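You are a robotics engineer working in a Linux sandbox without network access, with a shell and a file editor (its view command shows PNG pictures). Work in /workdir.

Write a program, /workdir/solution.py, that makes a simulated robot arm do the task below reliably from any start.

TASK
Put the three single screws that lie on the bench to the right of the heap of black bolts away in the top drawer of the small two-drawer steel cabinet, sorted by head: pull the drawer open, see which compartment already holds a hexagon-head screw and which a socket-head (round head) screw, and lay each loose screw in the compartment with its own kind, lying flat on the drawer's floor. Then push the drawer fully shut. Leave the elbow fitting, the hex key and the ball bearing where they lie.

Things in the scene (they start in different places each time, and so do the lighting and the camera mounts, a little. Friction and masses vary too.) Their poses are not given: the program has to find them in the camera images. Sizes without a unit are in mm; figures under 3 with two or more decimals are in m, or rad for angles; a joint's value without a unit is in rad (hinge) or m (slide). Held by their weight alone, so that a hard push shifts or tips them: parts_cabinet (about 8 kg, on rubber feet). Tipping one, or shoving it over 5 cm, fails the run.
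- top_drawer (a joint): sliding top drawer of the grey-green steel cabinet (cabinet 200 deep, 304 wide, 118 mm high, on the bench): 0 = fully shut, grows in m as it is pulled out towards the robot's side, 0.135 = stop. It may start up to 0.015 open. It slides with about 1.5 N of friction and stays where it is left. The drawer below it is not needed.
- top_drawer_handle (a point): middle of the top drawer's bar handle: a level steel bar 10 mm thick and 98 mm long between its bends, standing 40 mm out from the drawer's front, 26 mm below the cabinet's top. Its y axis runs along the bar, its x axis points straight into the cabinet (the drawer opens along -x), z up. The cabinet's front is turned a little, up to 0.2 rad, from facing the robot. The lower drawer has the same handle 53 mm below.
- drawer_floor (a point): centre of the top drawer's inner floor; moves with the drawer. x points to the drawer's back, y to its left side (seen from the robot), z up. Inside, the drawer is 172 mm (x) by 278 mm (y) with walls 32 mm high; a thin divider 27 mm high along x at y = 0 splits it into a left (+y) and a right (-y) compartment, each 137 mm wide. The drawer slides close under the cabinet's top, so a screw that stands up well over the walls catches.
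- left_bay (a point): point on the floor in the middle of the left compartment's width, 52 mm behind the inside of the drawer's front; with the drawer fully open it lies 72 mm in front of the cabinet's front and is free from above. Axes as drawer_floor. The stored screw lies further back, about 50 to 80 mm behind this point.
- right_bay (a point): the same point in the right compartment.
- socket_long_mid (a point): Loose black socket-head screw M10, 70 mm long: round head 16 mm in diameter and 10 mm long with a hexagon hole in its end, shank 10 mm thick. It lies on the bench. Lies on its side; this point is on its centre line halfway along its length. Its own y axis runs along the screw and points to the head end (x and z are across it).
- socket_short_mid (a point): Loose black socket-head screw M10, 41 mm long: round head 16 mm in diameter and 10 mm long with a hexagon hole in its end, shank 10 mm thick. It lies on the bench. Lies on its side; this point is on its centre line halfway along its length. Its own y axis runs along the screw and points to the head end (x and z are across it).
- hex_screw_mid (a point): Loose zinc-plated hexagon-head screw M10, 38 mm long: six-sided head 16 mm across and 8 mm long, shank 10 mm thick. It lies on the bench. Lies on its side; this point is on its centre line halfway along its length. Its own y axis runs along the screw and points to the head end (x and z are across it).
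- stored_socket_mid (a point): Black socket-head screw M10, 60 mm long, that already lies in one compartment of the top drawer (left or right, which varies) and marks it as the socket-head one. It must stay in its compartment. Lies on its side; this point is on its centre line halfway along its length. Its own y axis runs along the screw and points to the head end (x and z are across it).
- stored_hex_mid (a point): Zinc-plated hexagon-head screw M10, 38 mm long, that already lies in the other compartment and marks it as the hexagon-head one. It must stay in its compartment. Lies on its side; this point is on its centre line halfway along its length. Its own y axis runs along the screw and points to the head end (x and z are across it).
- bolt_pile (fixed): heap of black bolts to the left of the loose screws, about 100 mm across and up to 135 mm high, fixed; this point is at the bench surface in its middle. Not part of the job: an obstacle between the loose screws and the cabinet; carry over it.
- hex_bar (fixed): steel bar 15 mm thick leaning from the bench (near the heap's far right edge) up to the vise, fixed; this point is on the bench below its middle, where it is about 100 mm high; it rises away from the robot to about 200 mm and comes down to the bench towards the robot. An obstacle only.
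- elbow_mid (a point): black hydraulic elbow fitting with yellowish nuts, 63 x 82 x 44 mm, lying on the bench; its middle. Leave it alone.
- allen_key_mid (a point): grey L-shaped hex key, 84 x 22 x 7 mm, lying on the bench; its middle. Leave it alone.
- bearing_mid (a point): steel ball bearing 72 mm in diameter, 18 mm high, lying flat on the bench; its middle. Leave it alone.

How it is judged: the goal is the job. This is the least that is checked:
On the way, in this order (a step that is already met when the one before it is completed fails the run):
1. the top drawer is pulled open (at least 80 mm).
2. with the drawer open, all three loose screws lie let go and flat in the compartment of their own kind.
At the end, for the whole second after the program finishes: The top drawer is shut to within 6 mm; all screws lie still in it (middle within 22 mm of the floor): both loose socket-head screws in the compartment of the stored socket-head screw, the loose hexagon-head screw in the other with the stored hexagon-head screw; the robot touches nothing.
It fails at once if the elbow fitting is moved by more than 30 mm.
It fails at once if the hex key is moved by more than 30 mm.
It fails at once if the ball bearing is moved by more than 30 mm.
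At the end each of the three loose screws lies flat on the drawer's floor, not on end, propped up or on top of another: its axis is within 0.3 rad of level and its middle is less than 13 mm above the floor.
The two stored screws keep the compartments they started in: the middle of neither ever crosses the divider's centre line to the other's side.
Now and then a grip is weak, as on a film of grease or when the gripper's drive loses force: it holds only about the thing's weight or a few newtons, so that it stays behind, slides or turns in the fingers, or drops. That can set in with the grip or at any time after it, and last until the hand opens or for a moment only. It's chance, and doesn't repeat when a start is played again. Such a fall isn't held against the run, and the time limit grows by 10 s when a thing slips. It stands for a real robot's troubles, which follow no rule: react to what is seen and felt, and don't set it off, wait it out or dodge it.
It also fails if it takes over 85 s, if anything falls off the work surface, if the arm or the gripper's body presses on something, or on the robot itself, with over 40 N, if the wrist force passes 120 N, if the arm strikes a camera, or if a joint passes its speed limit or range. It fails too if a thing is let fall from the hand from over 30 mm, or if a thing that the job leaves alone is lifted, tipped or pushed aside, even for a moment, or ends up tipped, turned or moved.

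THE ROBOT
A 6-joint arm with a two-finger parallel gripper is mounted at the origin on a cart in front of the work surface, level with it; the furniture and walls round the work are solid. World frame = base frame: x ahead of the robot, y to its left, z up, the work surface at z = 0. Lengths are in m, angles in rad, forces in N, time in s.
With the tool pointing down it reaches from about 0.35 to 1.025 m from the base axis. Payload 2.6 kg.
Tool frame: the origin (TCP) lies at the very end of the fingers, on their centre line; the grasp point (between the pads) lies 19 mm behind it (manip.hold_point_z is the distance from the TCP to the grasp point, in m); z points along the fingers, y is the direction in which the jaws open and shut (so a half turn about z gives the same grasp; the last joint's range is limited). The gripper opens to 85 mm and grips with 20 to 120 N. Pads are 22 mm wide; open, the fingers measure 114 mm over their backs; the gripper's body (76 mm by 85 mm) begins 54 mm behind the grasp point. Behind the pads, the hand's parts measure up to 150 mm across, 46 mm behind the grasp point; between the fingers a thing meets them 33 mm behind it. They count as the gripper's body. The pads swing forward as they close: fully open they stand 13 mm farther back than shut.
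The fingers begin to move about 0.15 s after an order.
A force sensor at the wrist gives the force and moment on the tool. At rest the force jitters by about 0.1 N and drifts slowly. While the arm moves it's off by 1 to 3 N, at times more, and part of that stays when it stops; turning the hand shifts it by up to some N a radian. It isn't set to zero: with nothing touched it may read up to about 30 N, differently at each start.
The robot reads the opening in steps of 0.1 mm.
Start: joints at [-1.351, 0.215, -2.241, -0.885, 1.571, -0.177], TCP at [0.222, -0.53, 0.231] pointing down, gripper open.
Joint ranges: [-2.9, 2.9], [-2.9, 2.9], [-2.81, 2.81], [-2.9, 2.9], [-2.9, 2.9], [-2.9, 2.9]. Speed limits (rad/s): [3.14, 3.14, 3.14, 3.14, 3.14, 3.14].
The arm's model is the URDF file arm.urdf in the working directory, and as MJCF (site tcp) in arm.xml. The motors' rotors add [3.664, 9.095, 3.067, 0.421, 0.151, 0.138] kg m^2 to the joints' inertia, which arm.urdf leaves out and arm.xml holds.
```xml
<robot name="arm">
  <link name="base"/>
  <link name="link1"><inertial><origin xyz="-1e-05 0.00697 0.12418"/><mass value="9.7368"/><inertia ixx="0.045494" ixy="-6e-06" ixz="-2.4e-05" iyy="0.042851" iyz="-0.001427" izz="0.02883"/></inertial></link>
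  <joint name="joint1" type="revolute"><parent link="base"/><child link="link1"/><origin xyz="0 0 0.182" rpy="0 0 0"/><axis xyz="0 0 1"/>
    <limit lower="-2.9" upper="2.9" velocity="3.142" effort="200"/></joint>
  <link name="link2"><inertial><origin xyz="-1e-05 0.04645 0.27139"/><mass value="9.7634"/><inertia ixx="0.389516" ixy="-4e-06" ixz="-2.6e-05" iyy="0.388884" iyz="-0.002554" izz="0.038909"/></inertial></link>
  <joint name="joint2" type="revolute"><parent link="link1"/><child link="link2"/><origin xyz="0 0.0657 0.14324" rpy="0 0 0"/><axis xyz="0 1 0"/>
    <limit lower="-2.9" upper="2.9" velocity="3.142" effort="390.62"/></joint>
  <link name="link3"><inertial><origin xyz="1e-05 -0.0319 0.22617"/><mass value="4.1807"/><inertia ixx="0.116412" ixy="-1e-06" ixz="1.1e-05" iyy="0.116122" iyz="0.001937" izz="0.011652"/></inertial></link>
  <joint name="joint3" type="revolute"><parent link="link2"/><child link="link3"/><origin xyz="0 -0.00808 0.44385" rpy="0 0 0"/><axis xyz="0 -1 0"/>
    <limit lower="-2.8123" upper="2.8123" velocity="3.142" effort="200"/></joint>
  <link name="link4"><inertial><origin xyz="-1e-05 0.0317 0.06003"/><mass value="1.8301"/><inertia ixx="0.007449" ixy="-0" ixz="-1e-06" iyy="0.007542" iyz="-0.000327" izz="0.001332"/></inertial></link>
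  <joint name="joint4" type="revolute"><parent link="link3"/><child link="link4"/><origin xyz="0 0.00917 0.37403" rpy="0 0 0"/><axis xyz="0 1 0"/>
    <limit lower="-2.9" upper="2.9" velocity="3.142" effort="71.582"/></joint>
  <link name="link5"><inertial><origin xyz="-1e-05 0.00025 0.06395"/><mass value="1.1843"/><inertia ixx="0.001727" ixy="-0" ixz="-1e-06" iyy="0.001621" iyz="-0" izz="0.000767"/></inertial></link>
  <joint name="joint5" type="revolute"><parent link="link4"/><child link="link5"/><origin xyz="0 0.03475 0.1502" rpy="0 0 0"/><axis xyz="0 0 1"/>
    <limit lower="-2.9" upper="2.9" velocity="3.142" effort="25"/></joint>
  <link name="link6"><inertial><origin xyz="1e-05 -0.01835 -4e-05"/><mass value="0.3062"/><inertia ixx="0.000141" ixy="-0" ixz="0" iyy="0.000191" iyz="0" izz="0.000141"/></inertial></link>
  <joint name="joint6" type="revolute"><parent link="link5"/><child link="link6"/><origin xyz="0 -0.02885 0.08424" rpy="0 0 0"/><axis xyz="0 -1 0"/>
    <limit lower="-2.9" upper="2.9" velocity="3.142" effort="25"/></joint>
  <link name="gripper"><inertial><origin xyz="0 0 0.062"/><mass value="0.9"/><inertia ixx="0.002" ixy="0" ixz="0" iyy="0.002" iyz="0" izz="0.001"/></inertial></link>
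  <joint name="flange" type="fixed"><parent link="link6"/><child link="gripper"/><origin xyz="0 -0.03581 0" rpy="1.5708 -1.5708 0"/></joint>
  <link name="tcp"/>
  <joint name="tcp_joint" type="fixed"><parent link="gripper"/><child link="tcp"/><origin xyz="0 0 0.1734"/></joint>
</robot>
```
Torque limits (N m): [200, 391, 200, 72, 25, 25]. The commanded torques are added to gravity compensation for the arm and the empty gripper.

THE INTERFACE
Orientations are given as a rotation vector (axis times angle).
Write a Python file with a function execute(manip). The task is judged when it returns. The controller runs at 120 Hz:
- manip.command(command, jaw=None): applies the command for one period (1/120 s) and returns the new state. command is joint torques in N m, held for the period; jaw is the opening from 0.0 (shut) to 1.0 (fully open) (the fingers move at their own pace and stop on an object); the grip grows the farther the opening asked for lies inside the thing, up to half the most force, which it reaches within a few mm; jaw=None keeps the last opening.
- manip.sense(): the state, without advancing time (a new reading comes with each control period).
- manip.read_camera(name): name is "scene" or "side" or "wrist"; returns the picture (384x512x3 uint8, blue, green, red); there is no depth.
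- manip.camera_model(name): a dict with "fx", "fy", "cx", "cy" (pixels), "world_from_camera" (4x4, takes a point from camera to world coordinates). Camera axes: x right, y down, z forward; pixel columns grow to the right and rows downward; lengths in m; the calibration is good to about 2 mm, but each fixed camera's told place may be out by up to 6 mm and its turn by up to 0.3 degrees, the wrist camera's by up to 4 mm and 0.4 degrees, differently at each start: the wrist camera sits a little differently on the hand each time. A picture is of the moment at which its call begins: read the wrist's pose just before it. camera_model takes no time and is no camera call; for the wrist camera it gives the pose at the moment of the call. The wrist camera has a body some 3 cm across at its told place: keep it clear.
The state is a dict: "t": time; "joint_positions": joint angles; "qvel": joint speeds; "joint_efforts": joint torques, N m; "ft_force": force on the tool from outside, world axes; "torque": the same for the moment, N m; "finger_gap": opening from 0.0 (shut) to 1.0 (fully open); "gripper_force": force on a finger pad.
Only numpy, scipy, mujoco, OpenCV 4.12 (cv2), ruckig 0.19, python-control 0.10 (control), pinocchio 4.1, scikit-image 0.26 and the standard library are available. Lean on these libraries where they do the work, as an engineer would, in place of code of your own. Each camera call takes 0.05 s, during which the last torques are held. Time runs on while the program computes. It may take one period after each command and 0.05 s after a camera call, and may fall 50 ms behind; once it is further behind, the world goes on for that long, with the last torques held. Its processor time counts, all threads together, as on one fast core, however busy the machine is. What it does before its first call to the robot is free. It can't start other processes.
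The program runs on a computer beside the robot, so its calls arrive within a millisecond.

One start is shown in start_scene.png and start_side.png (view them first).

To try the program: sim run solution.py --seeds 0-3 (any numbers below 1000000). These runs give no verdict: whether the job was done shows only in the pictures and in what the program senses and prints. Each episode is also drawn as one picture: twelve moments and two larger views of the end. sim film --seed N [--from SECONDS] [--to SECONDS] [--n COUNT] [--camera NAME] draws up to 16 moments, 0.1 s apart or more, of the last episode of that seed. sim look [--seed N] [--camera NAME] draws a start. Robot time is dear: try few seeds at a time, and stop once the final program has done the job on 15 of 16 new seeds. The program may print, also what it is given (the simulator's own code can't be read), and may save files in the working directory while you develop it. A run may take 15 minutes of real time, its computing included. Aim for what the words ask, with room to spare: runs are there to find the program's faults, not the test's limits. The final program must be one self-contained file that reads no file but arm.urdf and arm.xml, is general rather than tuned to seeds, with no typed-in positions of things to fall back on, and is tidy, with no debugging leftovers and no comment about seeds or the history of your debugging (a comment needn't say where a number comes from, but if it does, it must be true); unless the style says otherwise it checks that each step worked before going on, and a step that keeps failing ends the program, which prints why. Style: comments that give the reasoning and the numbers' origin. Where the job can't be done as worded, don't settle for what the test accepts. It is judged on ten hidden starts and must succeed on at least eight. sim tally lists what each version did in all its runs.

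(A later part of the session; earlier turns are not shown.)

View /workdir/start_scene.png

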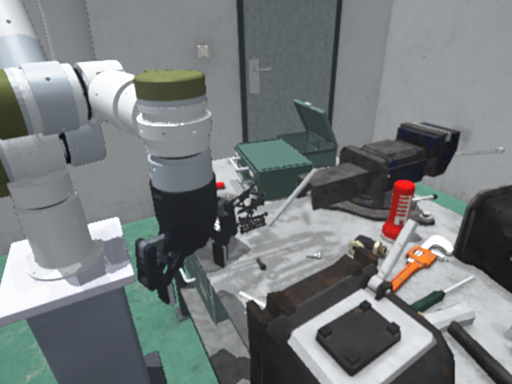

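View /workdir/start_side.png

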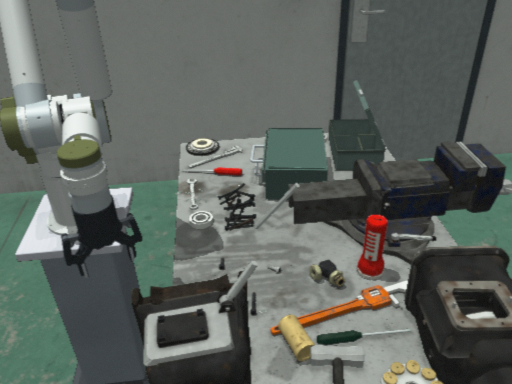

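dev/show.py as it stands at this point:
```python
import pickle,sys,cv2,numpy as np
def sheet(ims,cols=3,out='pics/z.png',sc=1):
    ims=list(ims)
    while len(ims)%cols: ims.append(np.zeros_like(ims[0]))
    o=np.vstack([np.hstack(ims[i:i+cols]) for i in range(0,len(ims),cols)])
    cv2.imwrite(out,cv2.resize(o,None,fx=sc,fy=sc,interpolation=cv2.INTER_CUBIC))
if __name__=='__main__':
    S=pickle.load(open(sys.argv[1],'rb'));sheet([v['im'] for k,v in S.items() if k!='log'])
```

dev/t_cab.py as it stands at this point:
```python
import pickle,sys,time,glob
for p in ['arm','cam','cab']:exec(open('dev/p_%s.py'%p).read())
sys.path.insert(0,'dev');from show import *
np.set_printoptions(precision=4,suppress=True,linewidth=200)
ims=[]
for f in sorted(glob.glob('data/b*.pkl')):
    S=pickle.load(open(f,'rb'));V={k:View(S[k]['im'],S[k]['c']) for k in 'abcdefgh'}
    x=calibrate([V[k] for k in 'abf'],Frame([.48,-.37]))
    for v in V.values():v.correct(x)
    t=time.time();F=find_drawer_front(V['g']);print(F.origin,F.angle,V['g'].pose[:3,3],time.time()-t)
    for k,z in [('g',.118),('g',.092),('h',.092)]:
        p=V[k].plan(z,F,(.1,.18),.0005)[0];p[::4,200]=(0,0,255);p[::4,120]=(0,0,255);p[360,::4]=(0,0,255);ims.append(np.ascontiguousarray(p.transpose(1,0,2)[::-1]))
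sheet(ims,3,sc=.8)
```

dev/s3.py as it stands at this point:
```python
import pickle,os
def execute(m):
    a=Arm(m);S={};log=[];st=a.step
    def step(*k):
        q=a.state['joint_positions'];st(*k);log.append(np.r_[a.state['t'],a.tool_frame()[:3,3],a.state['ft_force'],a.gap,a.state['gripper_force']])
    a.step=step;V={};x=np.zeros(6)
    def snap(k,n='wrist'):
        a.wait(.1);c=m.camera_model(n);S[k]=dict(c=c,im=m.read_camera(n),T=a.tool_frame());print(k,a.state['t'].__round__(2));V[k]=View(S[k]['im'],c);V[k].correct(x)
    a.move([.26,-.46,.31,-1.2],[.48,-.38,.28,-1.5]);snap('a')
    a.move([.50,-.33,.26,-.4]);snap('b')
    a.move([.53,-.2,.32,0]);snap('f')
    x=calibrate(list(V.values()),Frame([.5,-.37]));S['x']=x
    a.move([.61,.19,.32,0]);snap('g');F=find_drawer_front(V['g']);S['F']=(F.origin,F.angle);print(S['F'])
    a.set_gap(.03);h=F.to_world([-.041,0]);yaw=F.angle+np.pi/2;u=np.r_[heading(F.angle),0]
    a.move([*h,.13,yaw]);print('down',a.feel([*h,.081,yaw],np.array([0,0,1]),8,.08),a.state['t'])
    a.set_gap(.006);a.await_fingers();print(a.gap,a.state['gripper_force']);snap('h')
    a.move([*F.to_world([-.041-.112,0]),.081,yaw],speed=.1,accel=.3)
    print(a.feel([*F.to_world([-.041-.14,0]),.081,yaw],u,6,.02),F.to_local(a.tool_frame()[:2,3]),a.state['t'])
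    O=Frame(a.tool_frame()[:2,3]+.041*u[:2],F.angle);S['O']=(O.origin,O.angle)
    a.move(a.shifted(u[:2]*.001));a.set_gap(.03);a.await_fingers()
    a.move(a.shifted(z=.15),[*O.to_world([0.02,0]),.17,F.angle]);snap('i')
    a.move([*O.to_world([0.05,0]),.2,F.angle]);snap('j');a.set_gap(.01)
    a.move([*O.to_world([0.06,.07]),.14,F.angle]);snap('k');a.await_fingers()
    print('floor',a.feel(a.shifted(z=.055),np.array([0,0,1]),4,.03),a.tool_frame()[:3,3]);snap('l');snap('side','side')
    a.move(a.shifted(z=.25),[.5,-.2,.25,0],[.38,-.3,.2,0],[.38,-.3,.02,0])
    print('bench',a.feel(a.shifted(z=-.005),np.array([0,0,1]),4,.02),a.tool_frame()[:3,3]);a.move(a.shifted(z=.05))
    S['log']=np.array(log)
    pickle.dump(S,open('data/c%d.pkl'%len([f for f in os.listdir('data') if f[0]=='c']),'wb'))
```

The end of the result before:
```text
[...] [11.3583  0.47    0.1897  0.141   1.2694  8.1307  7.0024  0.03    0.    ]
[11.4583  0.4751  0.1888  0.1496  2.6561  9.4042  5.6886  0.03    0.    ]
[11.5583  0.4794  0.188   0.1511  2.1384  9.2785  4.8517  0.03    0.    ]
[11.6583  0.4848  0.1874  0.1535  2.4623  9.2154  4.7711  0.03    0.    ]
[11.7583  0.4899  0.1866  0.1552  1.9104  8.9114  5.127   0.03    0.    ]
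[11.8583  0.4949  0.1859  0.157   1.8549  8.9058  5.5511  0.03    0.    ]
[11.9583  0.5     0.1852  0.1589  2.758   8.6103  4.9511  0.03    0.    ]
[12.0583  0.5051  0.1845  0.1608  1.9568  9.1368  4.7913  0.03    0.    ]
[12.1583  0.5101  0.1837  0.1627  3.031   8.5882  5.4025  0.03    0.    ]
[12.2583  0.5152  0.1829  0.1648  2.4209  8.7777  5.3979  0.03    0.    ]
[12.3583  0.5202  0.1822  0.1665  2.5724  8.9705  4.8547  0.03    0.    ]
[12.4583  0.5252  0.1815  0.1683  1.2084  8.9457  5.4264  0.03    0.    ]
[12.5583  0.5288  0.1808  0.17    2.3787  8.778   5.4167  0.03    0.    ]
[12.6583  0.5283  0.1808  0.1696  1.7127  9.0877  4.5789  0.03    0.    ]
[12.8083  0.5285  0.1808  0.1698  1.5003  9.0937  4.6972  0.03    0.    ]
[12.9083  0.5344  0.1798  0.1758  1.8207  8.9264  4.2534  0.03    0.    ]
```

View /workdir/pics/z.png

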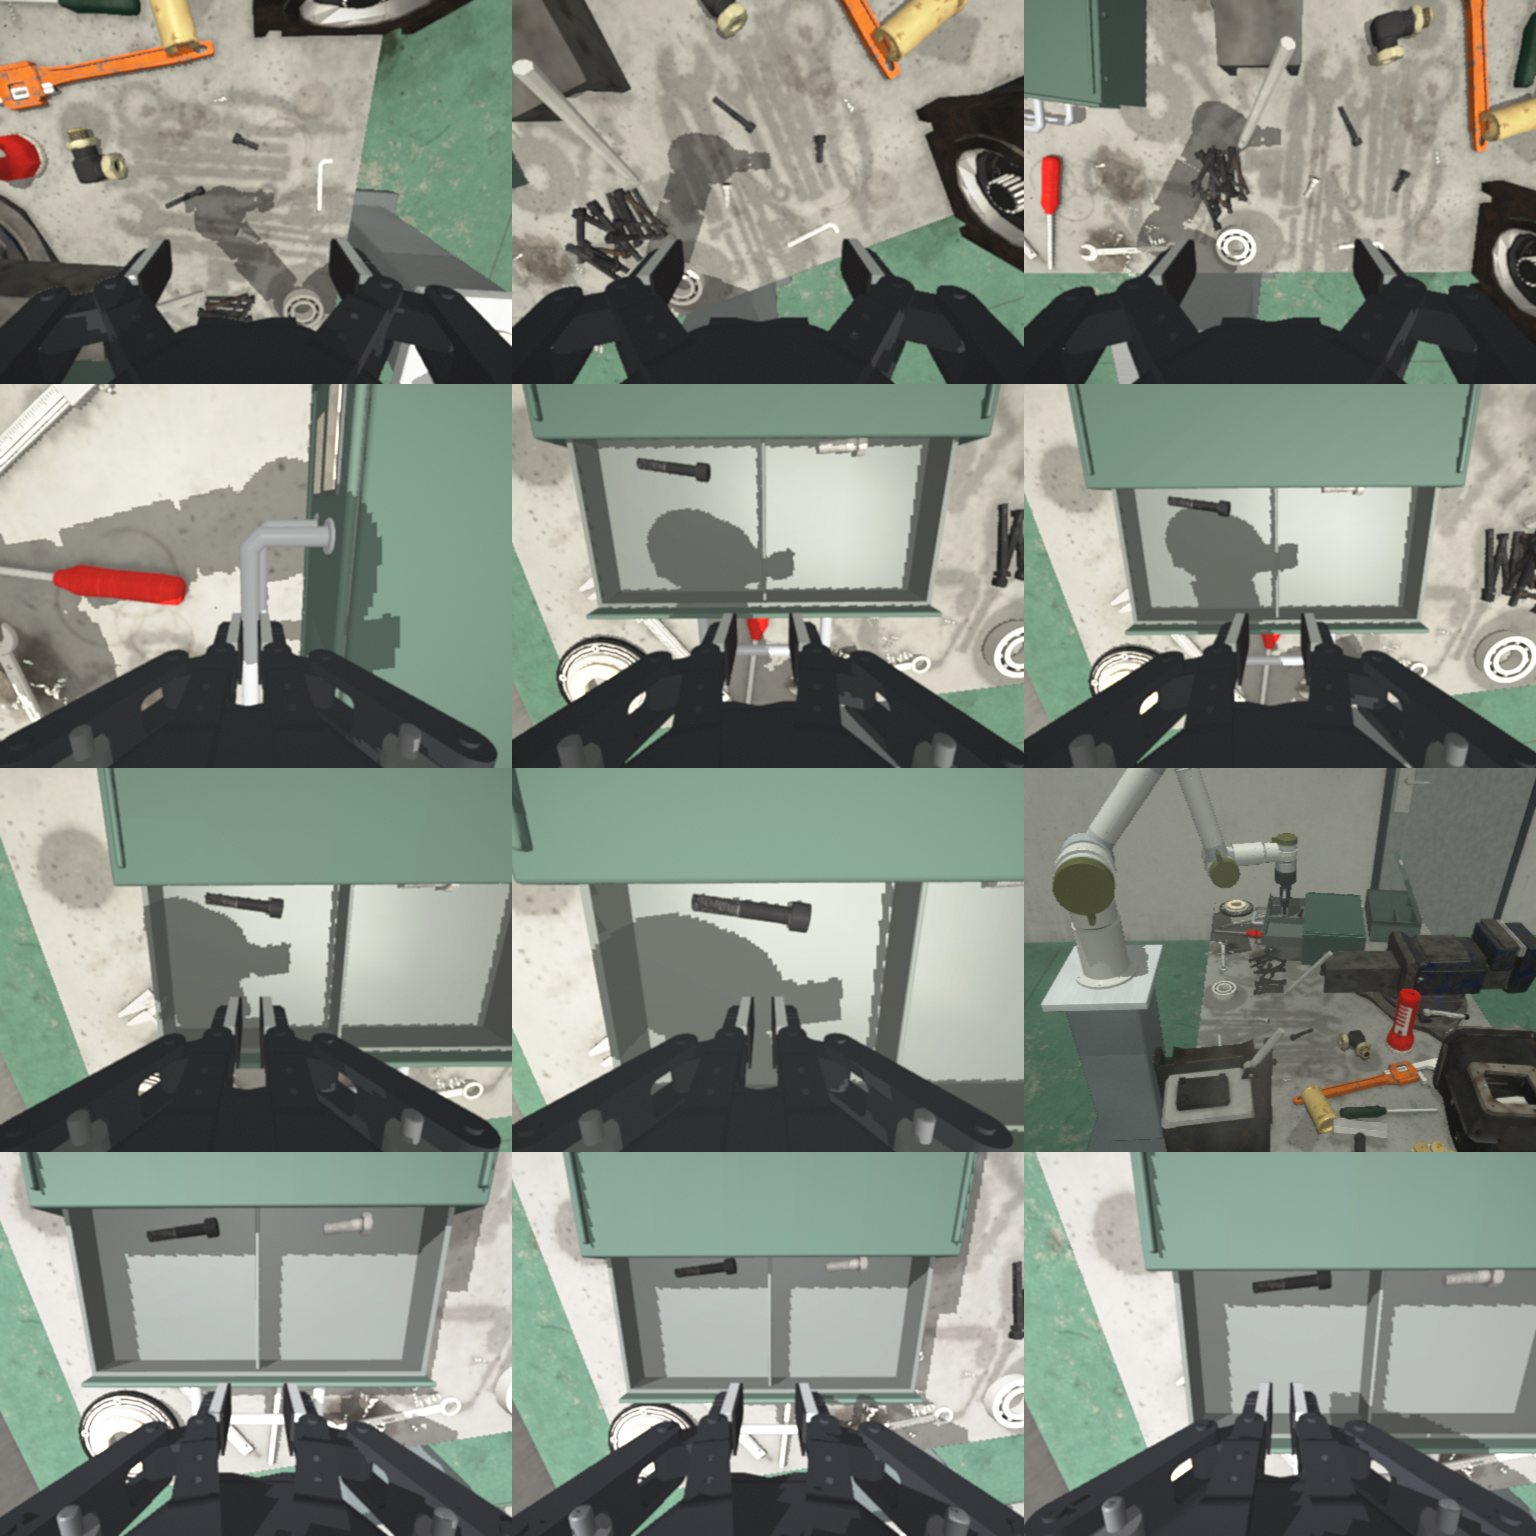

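```bash
cd /workdir; cat > dev/tri.py <<'E'
import pickle,sys,time,glob
for p in ['arm','cam','cab']:exec(open('dev/p_%s.py'%p).read())
sys.path.insert(0,'dev');from show import *
np.set_printoptions(precision=3,suppress=True,linewidth=200)
S=pickle.load(open('data/c0.pkl','rb'));V={k:View(S[k]['im'],S[k]['c']) for k in 'abfijk'}
for v in V.values():v.correct(S['x'])
def tri(**o):
    A=0;b=0
    for k,(u,v) in o.items():
        d=V[k].pose[:3,:3]@np.linalg.solve(V[k].lens,[u,v,1]);d/=np.linalg.norm(d);P=np.eye(3)-np.outer(d,d);A=A+P;b=b+P@V[k].pose[:3,3]
    return np.linalg.solve(A,b)
print('bar top',tri(b=(11,66),f=(264,44)),'bar foot',tri(b=(127,181),f=(218,146)))
print('vise low corner',tri(b=(117,90),f=(277,73)))
print('casting corner',tri(b=(407,112),f=(460,185)),tri(a=(254,35),b=(407,112)))
for k,p in [('a',(254,35)),('a',(392,33))]:print(transform(np.linalg.inv(V[k].pixel_from_plane(0)),p))
ims=[]
for i in range(2):
    S=pickle.load(open('data/c%d.pkl'%i,'rb'));O=Frame(*S['O'])
    for k in 'ij':
        v=View(S[k]['im'],S[k]['c']);v.correct(S['x'])
        for z in (.0665,.0985):
            p=v.plan(z,Frame(O.to_world([.08,0]),O.angle),(.1,.16),.0005)[0]
            for x in (0,.011,.135):p[::4,int((x+.02)/.0005)]=(0,0,255)
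            for y in (-.139,0,.139):p[int((y+.16)/.0005),::4]=(0,0,255)
            ims.append(p)
sheet(ims,4)
E
python dev/tri.py
```

View /workdir/pics/z.png

```text
bar top [ 0.666 -0.212  0.192] bar foot [ 0.555 -0.139 -0.006]
vise low corner [ 0.655 -0.231  0.085]
casting corner [ 0.487 -0.562  0.008] [ 0.49  -0.559  0.016]
[ 0.491 -0.564]
[ 0.297 -0.58 ]
```

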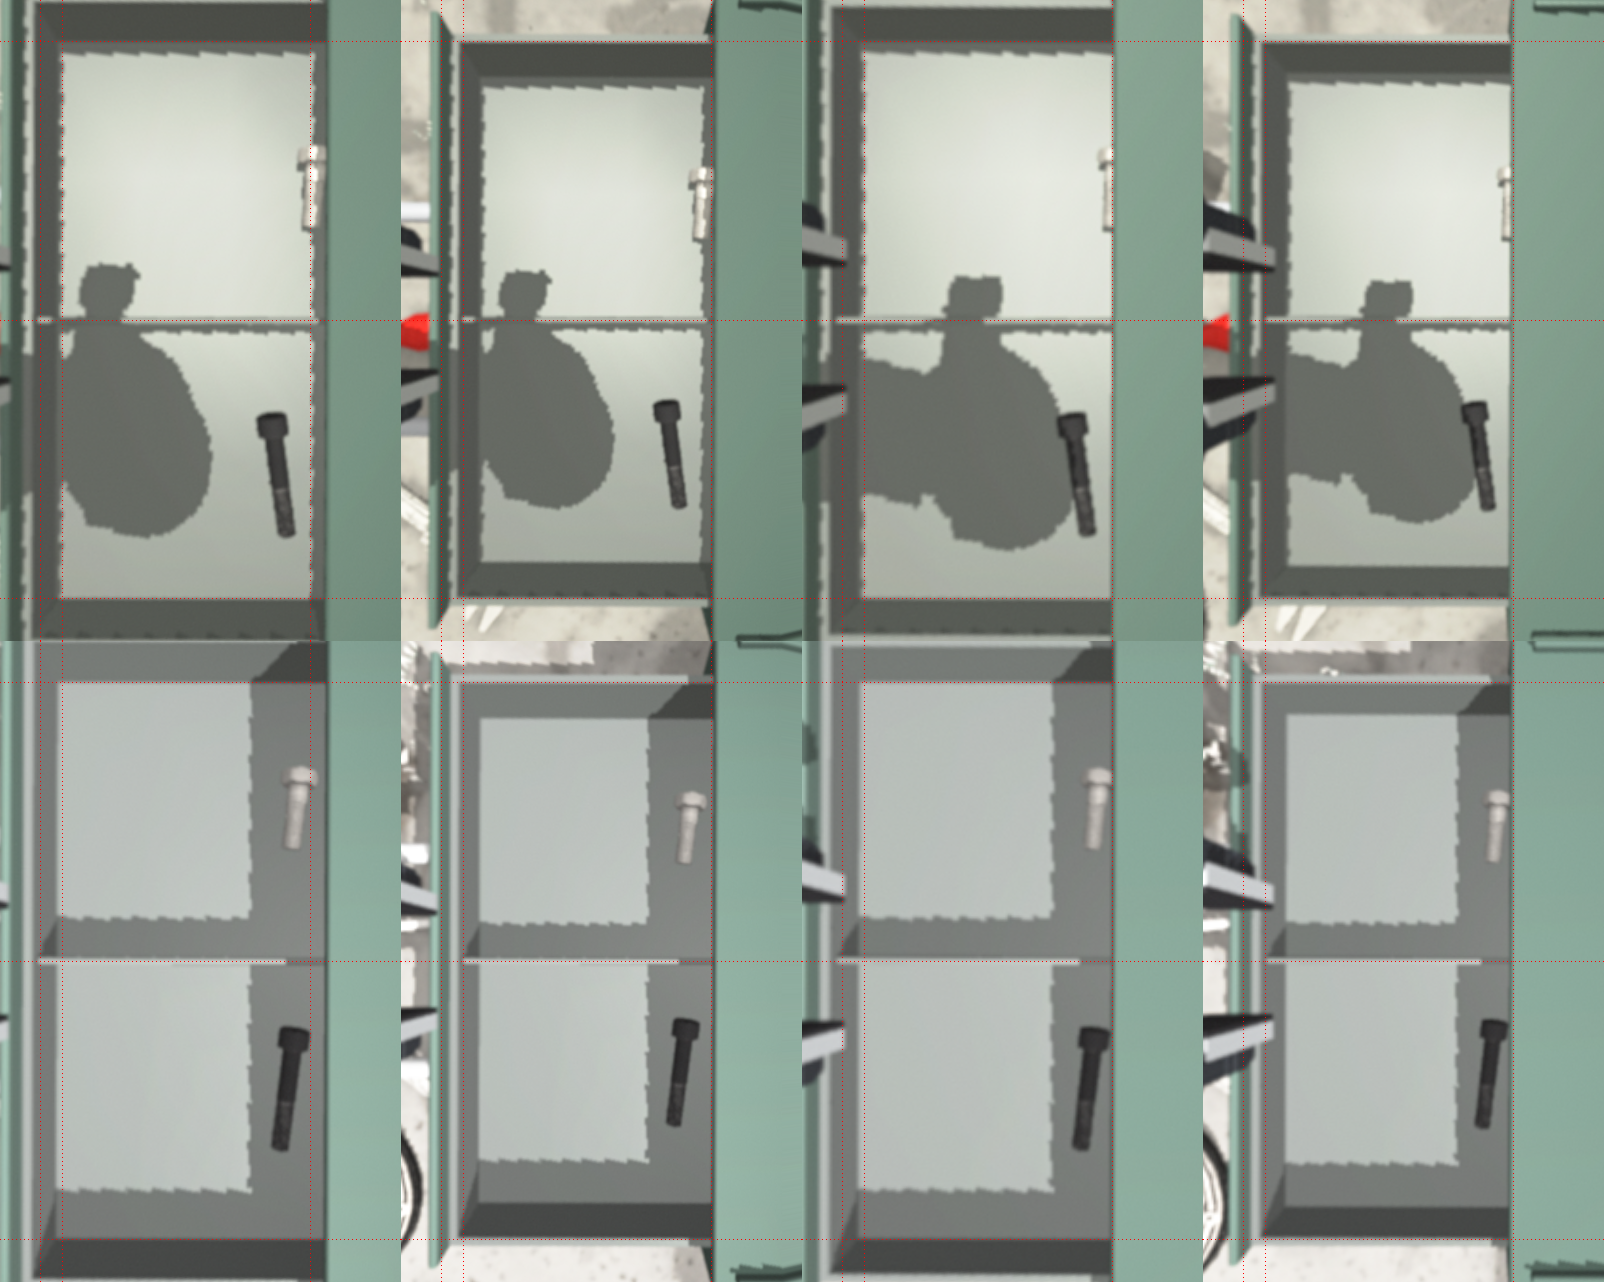

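```bash
cd /workdir; cat > dev/p_det.py <<'E'
# ---------------------------------------------------------------- finding screws

# name: (length, head's length, is it black); all have a 10 mm shank and a 16 mm head
SCREWS = {"long socket": (0.070, 0.010, True), "short socket": (0.041, 0.010, True),
          "hexagon": (0.038, 0.008, False), "stored socket": (0.060, 0.010, True)}
AXIS_HEIGHT = 0.0065  # a lying screw's axis slopes from 8 mm at the head to 5 mm at the tip
MATCH = 0.3


class Screw:
    """A lying screw: its middle, and the direction in which its head points."""

    def __init__(self, name, middle, angle, score=0.0):
        self.name, self.middle, self.angle, self.score = name, np.array(middle), angle, score
        self.length, self.head, self.black = SCREWS[name]

    def spine(self):
        """Points along the axis, from tip to head."""
        return self.middle + np.outer(np.linspace(-0.5, 0.5, 15) * self.length, heading(self.angle))

    def distance(self, points):
        return np.linalg.norm(self.spine()[:, None] - np.reshape(points, (-1, 2)), axis=2).min()


def outline(name):
    """Points (mm, head towards +x) on a screw's outline, their outward normals and weights."""
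    length, head, _ = SCREWS[name]
    end, neck = 500 * length, 500 * length - 1000 * head
    rows = [(-end, y, -1, 0, 0.04) for y in (-3, 0, 3)] + [(end, y, 1, 0, 0.03) for y in (-5, -2, 2, 5)]
    for side in (-1, 1):
        rows += [(x, 5 * side, 0, side, 0.026) for x in np.linspace(1 - end, neck - 3, 10)]
        rows += [(x, 8 * side, 0, side, 0.04) for x in np.linspace(neck + 1.5, end - 1.5, 3)]
    rows = np.array(rows)
    return rows[:, 0] + 1j * rows[:, 1], rows[:, 2] + 1j * rows[:, 3], rows[:, 4]


def merged_plan(views, z, frame, half_size):
    """A log-grey plan at 1 mm a pixel with the brightest value of all views at each spot.
    The arm's shadow falls elsewhere in each view, so this removes it."""
    layers = []
    for view in views:
        plan, valid, to_world = view.plan(z, frame, half_size, 0.001)
        layers.append(log_grey(plan) * valid)
    grey = np.max(layers, axis=0)
    return grey, cv2.erode((grey > 0).astype(np.uint8), np.ones((7, 7))), to_world


def find_screws(views, floor, frame, half_size, names):
    """All lying screws of the named sorts on the level `floor`, best match first."""
    grey, valid, to_world = merged_plan(views, floor + AXIS_HEIGHT, frame, half_size)
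    smooth = cv2.GaussianBlur(grey, (0, 0), 1.0)
    slope = (cv2.Sobel(smooth, cv2.CV_32F, 1, 0) + 1j * cv2.Sobel(smooth, cv2.CV_32F, 0, 1)) / 8 * valid
    found = []
    for black in (True, False):
        sorts = [name for name in names if SCREWS[name][2] == black]
        if not sorts:
            continue
        sign = 1 if black else -1
        # Edges count by direction, hardly by strength, so only a complete outline scores well.
        edges = sign * slope / (np.abs(slope) + (0.05 if black else 0.02))
        for spot, axis in bar_candidates(sign * grey, valid):
            fits = [fit_outline(edges, name, spot, axis) for name in sorts]
            score, name, middle, angle = max(fits, key=lambda fit: fit[0])
            if score > MATCH:
                found.append(Screw(name, transform(to_world, [middle.real, middle.imag]),
                                   angle + frame.angle, score))
    distinct = []
    for screw in sorted(found, key=lambda s: -s.score):
        if all(other.distance(screw.middle) > 0.008 for other in distinct):
            distinct.append(screw)
    return distinct


def bar_candidates(grey, valid, count=8):
    """Places (as complex pixels) and directions of shank-wide bars darker than both their sides."""
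    small = cv2.GaussianBlur(grey, (0, 0), 1.5)[::2, ::2]
    angles = np.arange(16) * np.pi / 16
    responses = []
    for angle in angles:
        kernel = np.zeros((15, 15), np.float32)
        reach = np.round(7 * heading(angle)).astype(int)
        cv2.line(kernel, tuple(7 - reach), tuple(7 + reach), 1.0)
        bar = cv2.filter2D(small, -1, kernel / kernel.sum())
        sides = [cv2.warpAffine(bar, np.c_[np.eye(2), step * heading(angle + np.pi / 2)], bar.shape[::-1],
                                borderMode=cv2.BORDER_REPLICATE) for step in (-4.5, 4.5)]
        responses.append(np.minimum(*sides) - bar)
    best = np.max(responses, axis=0) * valid[::2, ::2]
    for _ in range(count):
        _, peak, _, (col, row) = cv2.minMaxLoc(best)
        if peak < 0.03:
            return
        yield 2 * complex(col, row), angles[np.argmax([r[row, col] for r in responses])]
        cv2.circle(best, (col, row), 7, 0, -1)


def fit_outline(edges, name, spot, axis):
    """Slide and turn a screw's outline about a candidate, coarsely then finely, head either way."""
    points, normals, weights = outline(name)
    field = np.dstack([edges.real, edges.imag]).astype(np.float32)

    def search(middle, angle, along, across, turns):
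        a, b, t = (grid.ravel() for grid in np.meshgrid(along, across, turns))
        middles, angles = middle + (a + 1j * b) * np.exp(1j * angle), angle + t
        at = middles[:, None] + np.outer(np.exp(1j * angles), points)
        seen = cv2.remap(field, at.real.astype(np.float32), at.imag.astype(np.float32), cv2.INTER_LINEAR)
        normal = np.outer(np.exp(1j * angles), normals)
        scores = (seen[..., 0] * normal.real + seen[..., 1] * normal.imag) @ weights
        best = scores.argmax()
        return scores[best], middles[best], angles[best]

    reach = 500 * SCREWS[name][0] - 8
    fits = []
    for angle in (axis, axis + np.pi):
        _, middle, angle = search(spot, angle, np.arange(-reach, reach + 1, 2), np.arange(-3, 4, 1.5),
                                  np.linspace(-0.18, 0.18, 7))
        fine = np.linspace(-1.5, 1.5, 5)
        fits.append(search(middle, angle, fine, fine, fine / 30))
    score, middle, angle = max(fits, key=lambda fit: fit[0])
    return score, name, middle, angle


E
cat > dev/t_det.py <<'E'
import pickle,sys,time,glob
for p in ['arm','cam','cab','det']:exec(open('dev/p_%s.py'%p).read())
sys.path.insert(0,'dev');from show import *
np.set_printoptions(precision=3,suppress=True,linewidth=200)
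ims=[];MATCH=.1
def draw(V,z,F,hs,R):
    g,v,T=merged_plan(V,z+.0065,F,hs);im=cv2.cvtColor(np.clip(np.exp(g)-10,0,255).astype(np.uint8),cv2.COLOR_GRAY2BGR);im=cv2.resize(im,None,fx=2,fy=2)
    for s in R:
        p=outline(s.name)[0]*np.exp(1j*s.angle)/1000;q=transform(np.linalg.inv(T),np.c_[p.real,p.imag]+s.middle)*2+.5
        for x in q:cv2.circle(im,tuple(np.round(x).astype(int)),1,(0,0,255) if s.black else (255,0,0),-1)
        cv2.putText(im,'%.2f'%s.score,tuple(q[0].astype(int)),0,.6,(0,160,0),2)
    return im
if __name__=='__main__':
  for f in sorted(glob.glob('data/[bcs]*.pkl')):
    S=pickle.load(open(f,'rb'));V=[View(S[k]['im'],S[k]['c']) for k in (['s0','s1','s2'] if 'sv' in f else 'abf')]
    x=calibrate(V,Frame([.48,-.37]))
    for v in V:v.correct(x)
    F=Frame([.5,-.37]);t=time.time();R=find_screws(V,0,F,(.16,.16),list(SCREWS)[:3]);print(f,round(time.time()-t,2),[(s.name[:3],round(float(s.score),2)) for s in R[:7]])
    ims.append(draw(V,0,F,(.16,.16),R[:5]))
  sheet(ims,4,sc=.75)
E
python dev/t_det.py
```

View /workdir/pics/z.png

```text
data/b0.pkl 0.07 [('sho', 0.74), ('lon', 0.72), ('hex', 0.57), ('hex', 0.53), ('hex', 0.48), ('sho', 0.46), ('sho', 0.44)]
data/b1.pkl 0.07 [('lon', 0.72), ('sho', 0.68), ('hex', 0.55), ('hex', 0.52), ('hex', 0.5), ('lon', 0.37), ('hex', 0.23)]
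data/b2.pkl 0.07 [('lon', 0.74), ('sho', 0.72), ('hex', 0.54), ('hex', 0.53), ('hex', 0.48), ('hex', 0.47), ('sho', 0.42)]
data/b3.pkl 0.07 [('lon', 0.73), ('sho', 0.72), ('hex', 0.58), ('hex', 0.58), ('sho', 0.43), ('hex', 0.38), ('hex', 0.3)]
data/b4.pkl 0.07 [('lon', 0.69), ('sho', 0.66), ('hex', 0.56), ('hex', 0.54), ('hex', 0.48), ('hex', 0.46), ('hex', 0.43)]
data/b5.pkl 0.07 [('lon', 0.73), ('sho', 0.71), ('hex', 0.5), ('hex', 0.47), ('hex', 0.47), ('hex', 0.46), ('sho', 0.42)]
data/c0.pkl 0.08 [('lon', 0.73), ('sho', 0.72), ('hex', 0.62), ('hex', 0.56), ('hex', 0.46), ('hex', 0.46), ('hex', 0.44)]
data/c1.pkl 0.07 [('hex', 0.7), ('lon', 0.69), ('sho', 0.66), ('hex', 0.6), ('hex', 0.37), ('hex', 0.25), ('lon', 0.11)]
data/sv0.pkl 0.07 [('sho', 0.74), ('lon', 0.72), ('hex', 0.69), ('hex', 0.57), ('sho', 0.48), ('hex', 0.47), ('hex', 0.44)]
data/sv1.pkl 0.08 [('lon', 0.7), ('sho', 0.67), ('hex', 0.61), ('hex', 0.56), ('sho', 0.53), ('hex', 0.48), ('hex', 0.45)]
data/sv2.pkl 0.07 [('sho', 0.73), ('lon', 0.7), ('hex', 0.61), ('hex', 0.59), ('sho', 0.52), ('hex', 0.49), ('hex', 0.47)]
data/sv3.pkl 0.08 [('sho', 0.74), ('lon', 0.7), ('sho', 0.59), ('hex', 0.58), ('hex', 0.52), ('hex', 0.51), ('hex', 0.48)]
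```

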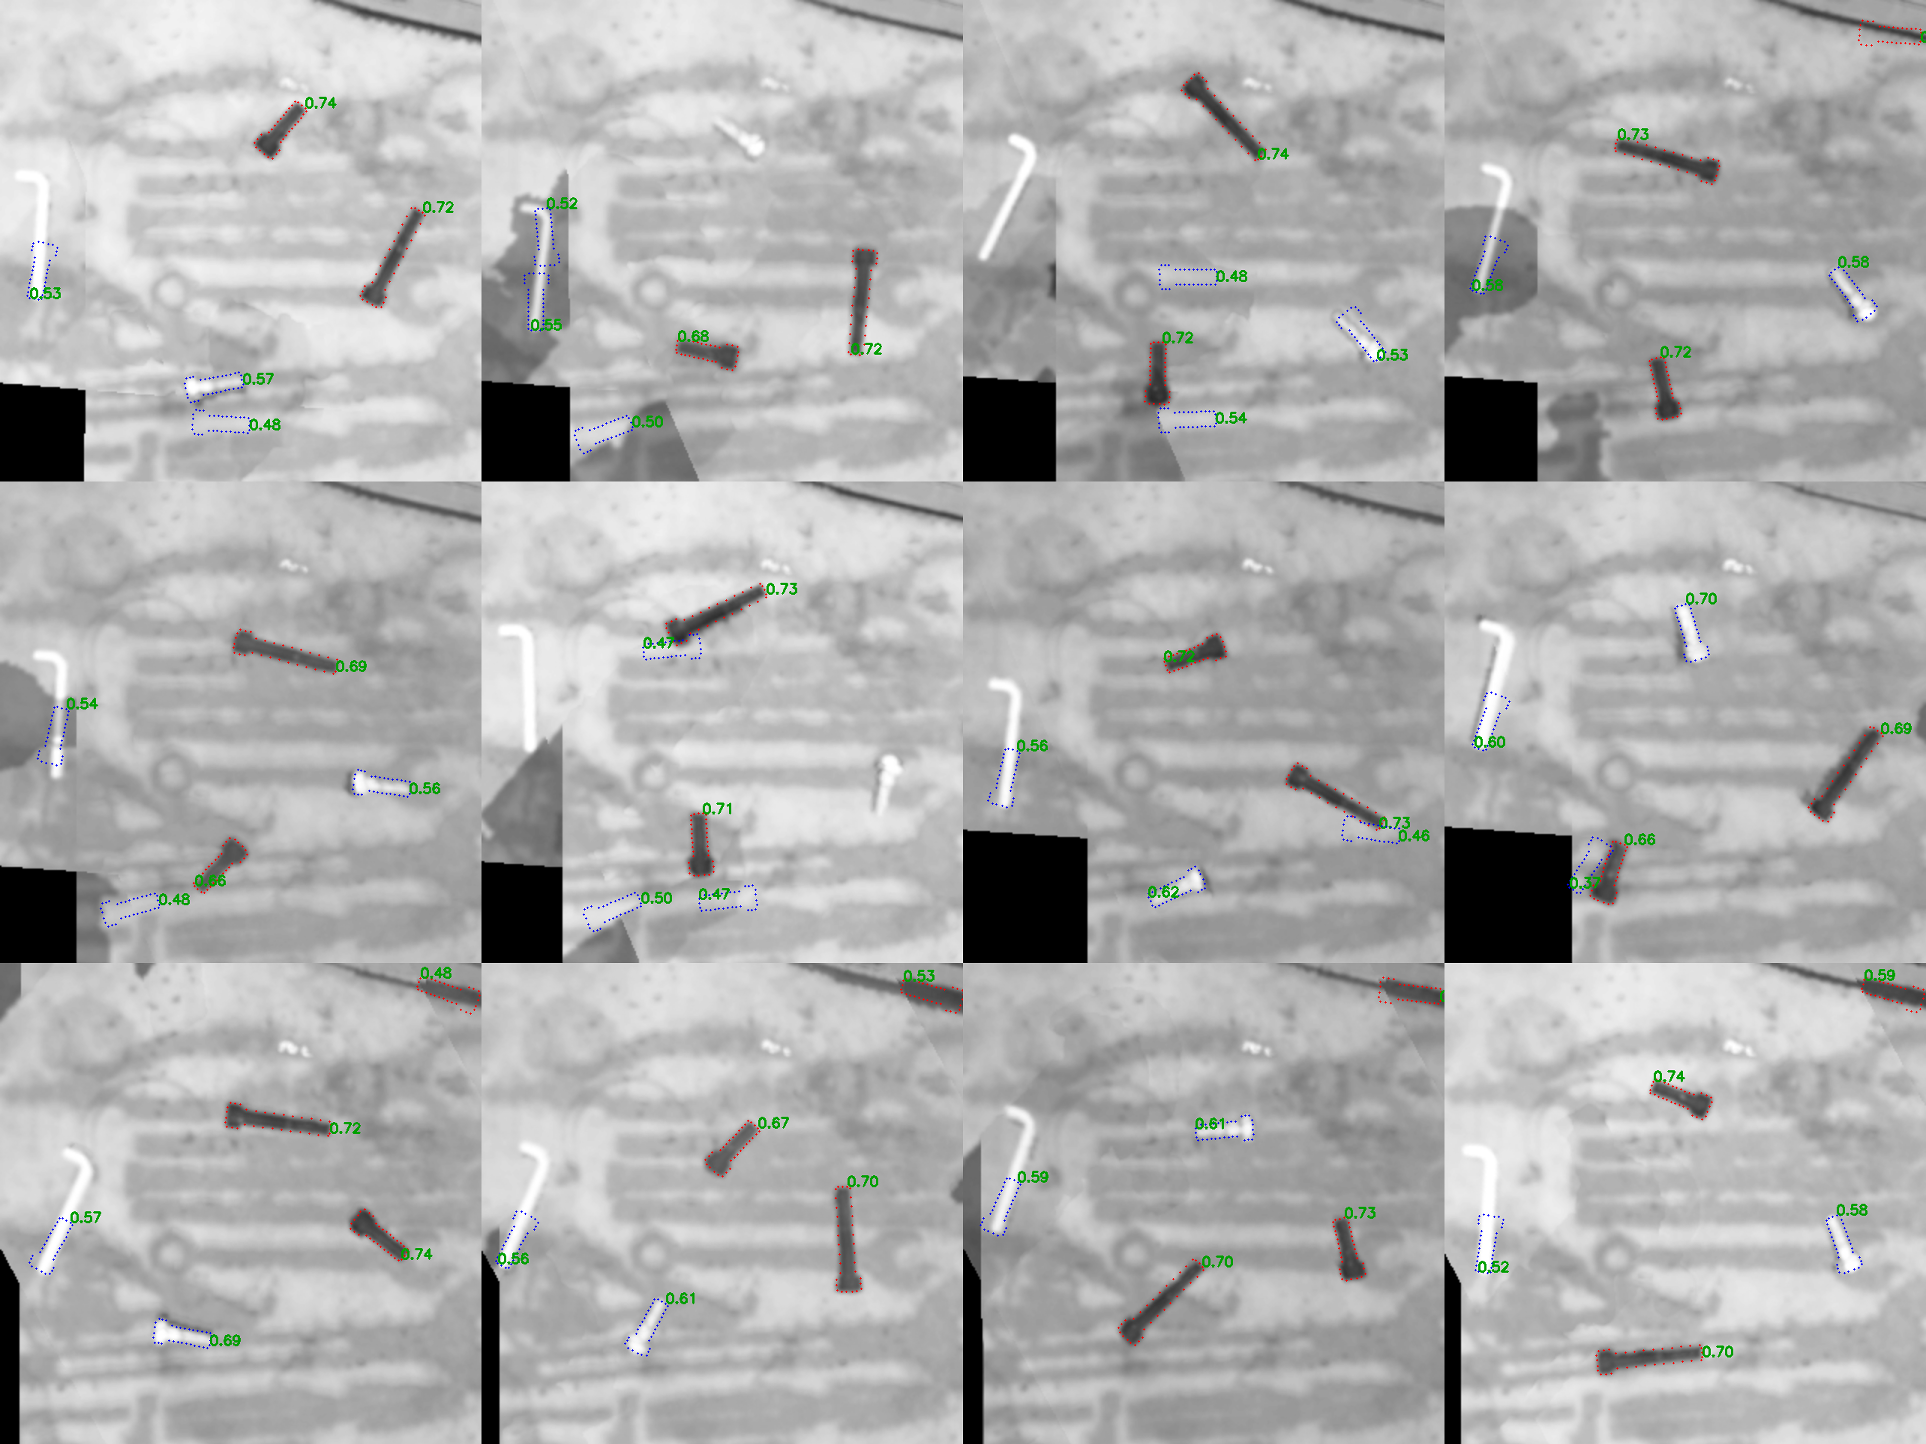

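```bash
cd /workdir; cat > dev/t_z.py <<'E'
exec(open('dev/t_det.py').read().split("if __name__")[0])
for f in ['b0','b1','b2','b5','sv0','sv3']:
    S=pickle.load(open('data/%s.pkl'%f,'rb'));V=[View(S[k]['im'],S[k]['c']) for k in (['s0','s1','s2'] if 'sv' in f else 'abf')]
    x=calibrate(V,Frame([.48,-.37]))
    for v in V:v.correct(x)
    F=Frame([.5,-.37]);E=[];C=[];G=[]
    for v in V:
        p,val,T=v.plan(.0065,F,(.17,.15),.001);g=log_grey(p);val=cv2.erode(val,np.ones((9,9)))
        d=cv2.GaussianBlur(g,(0,0),.8)-cv2.GaussianBlur(g,(0,0),2);e=np.sqrt(cv2.GaussianBlur(d*d,(0,0),2));E.append(np.where(val,e,np.nan));G.append(g*val)
        p=cv2.GaussianBlur(p.astype(np.float32),(0,0),1.5)+10;C.append(np.where(val,np.log(p[...,0]/p[...,2]),np.nan))
    u=lambda a,lo,hi:np.clip((np.nan_to_num(a)-lo)/(hi-lo)*255,0,255).astype(np.uint8)
    c=np.nanmedian(C,0);m=np.nanmedian(c);g=np.max(G,0);b=np.percentile(g,85)
    ims+=[u(g,b-.1,b+.25),u(np.nanmin(E,0),0,.04),u(np.nanmedian(E,0),0,.04),u(c,m-.05,m+.08),u(np.fmax(G[1],4.),4.6,5.6)]
sheet(ims,5)
E
python dev/t_z.py 2>/dev/null
```

View /workdir/pics/z.png

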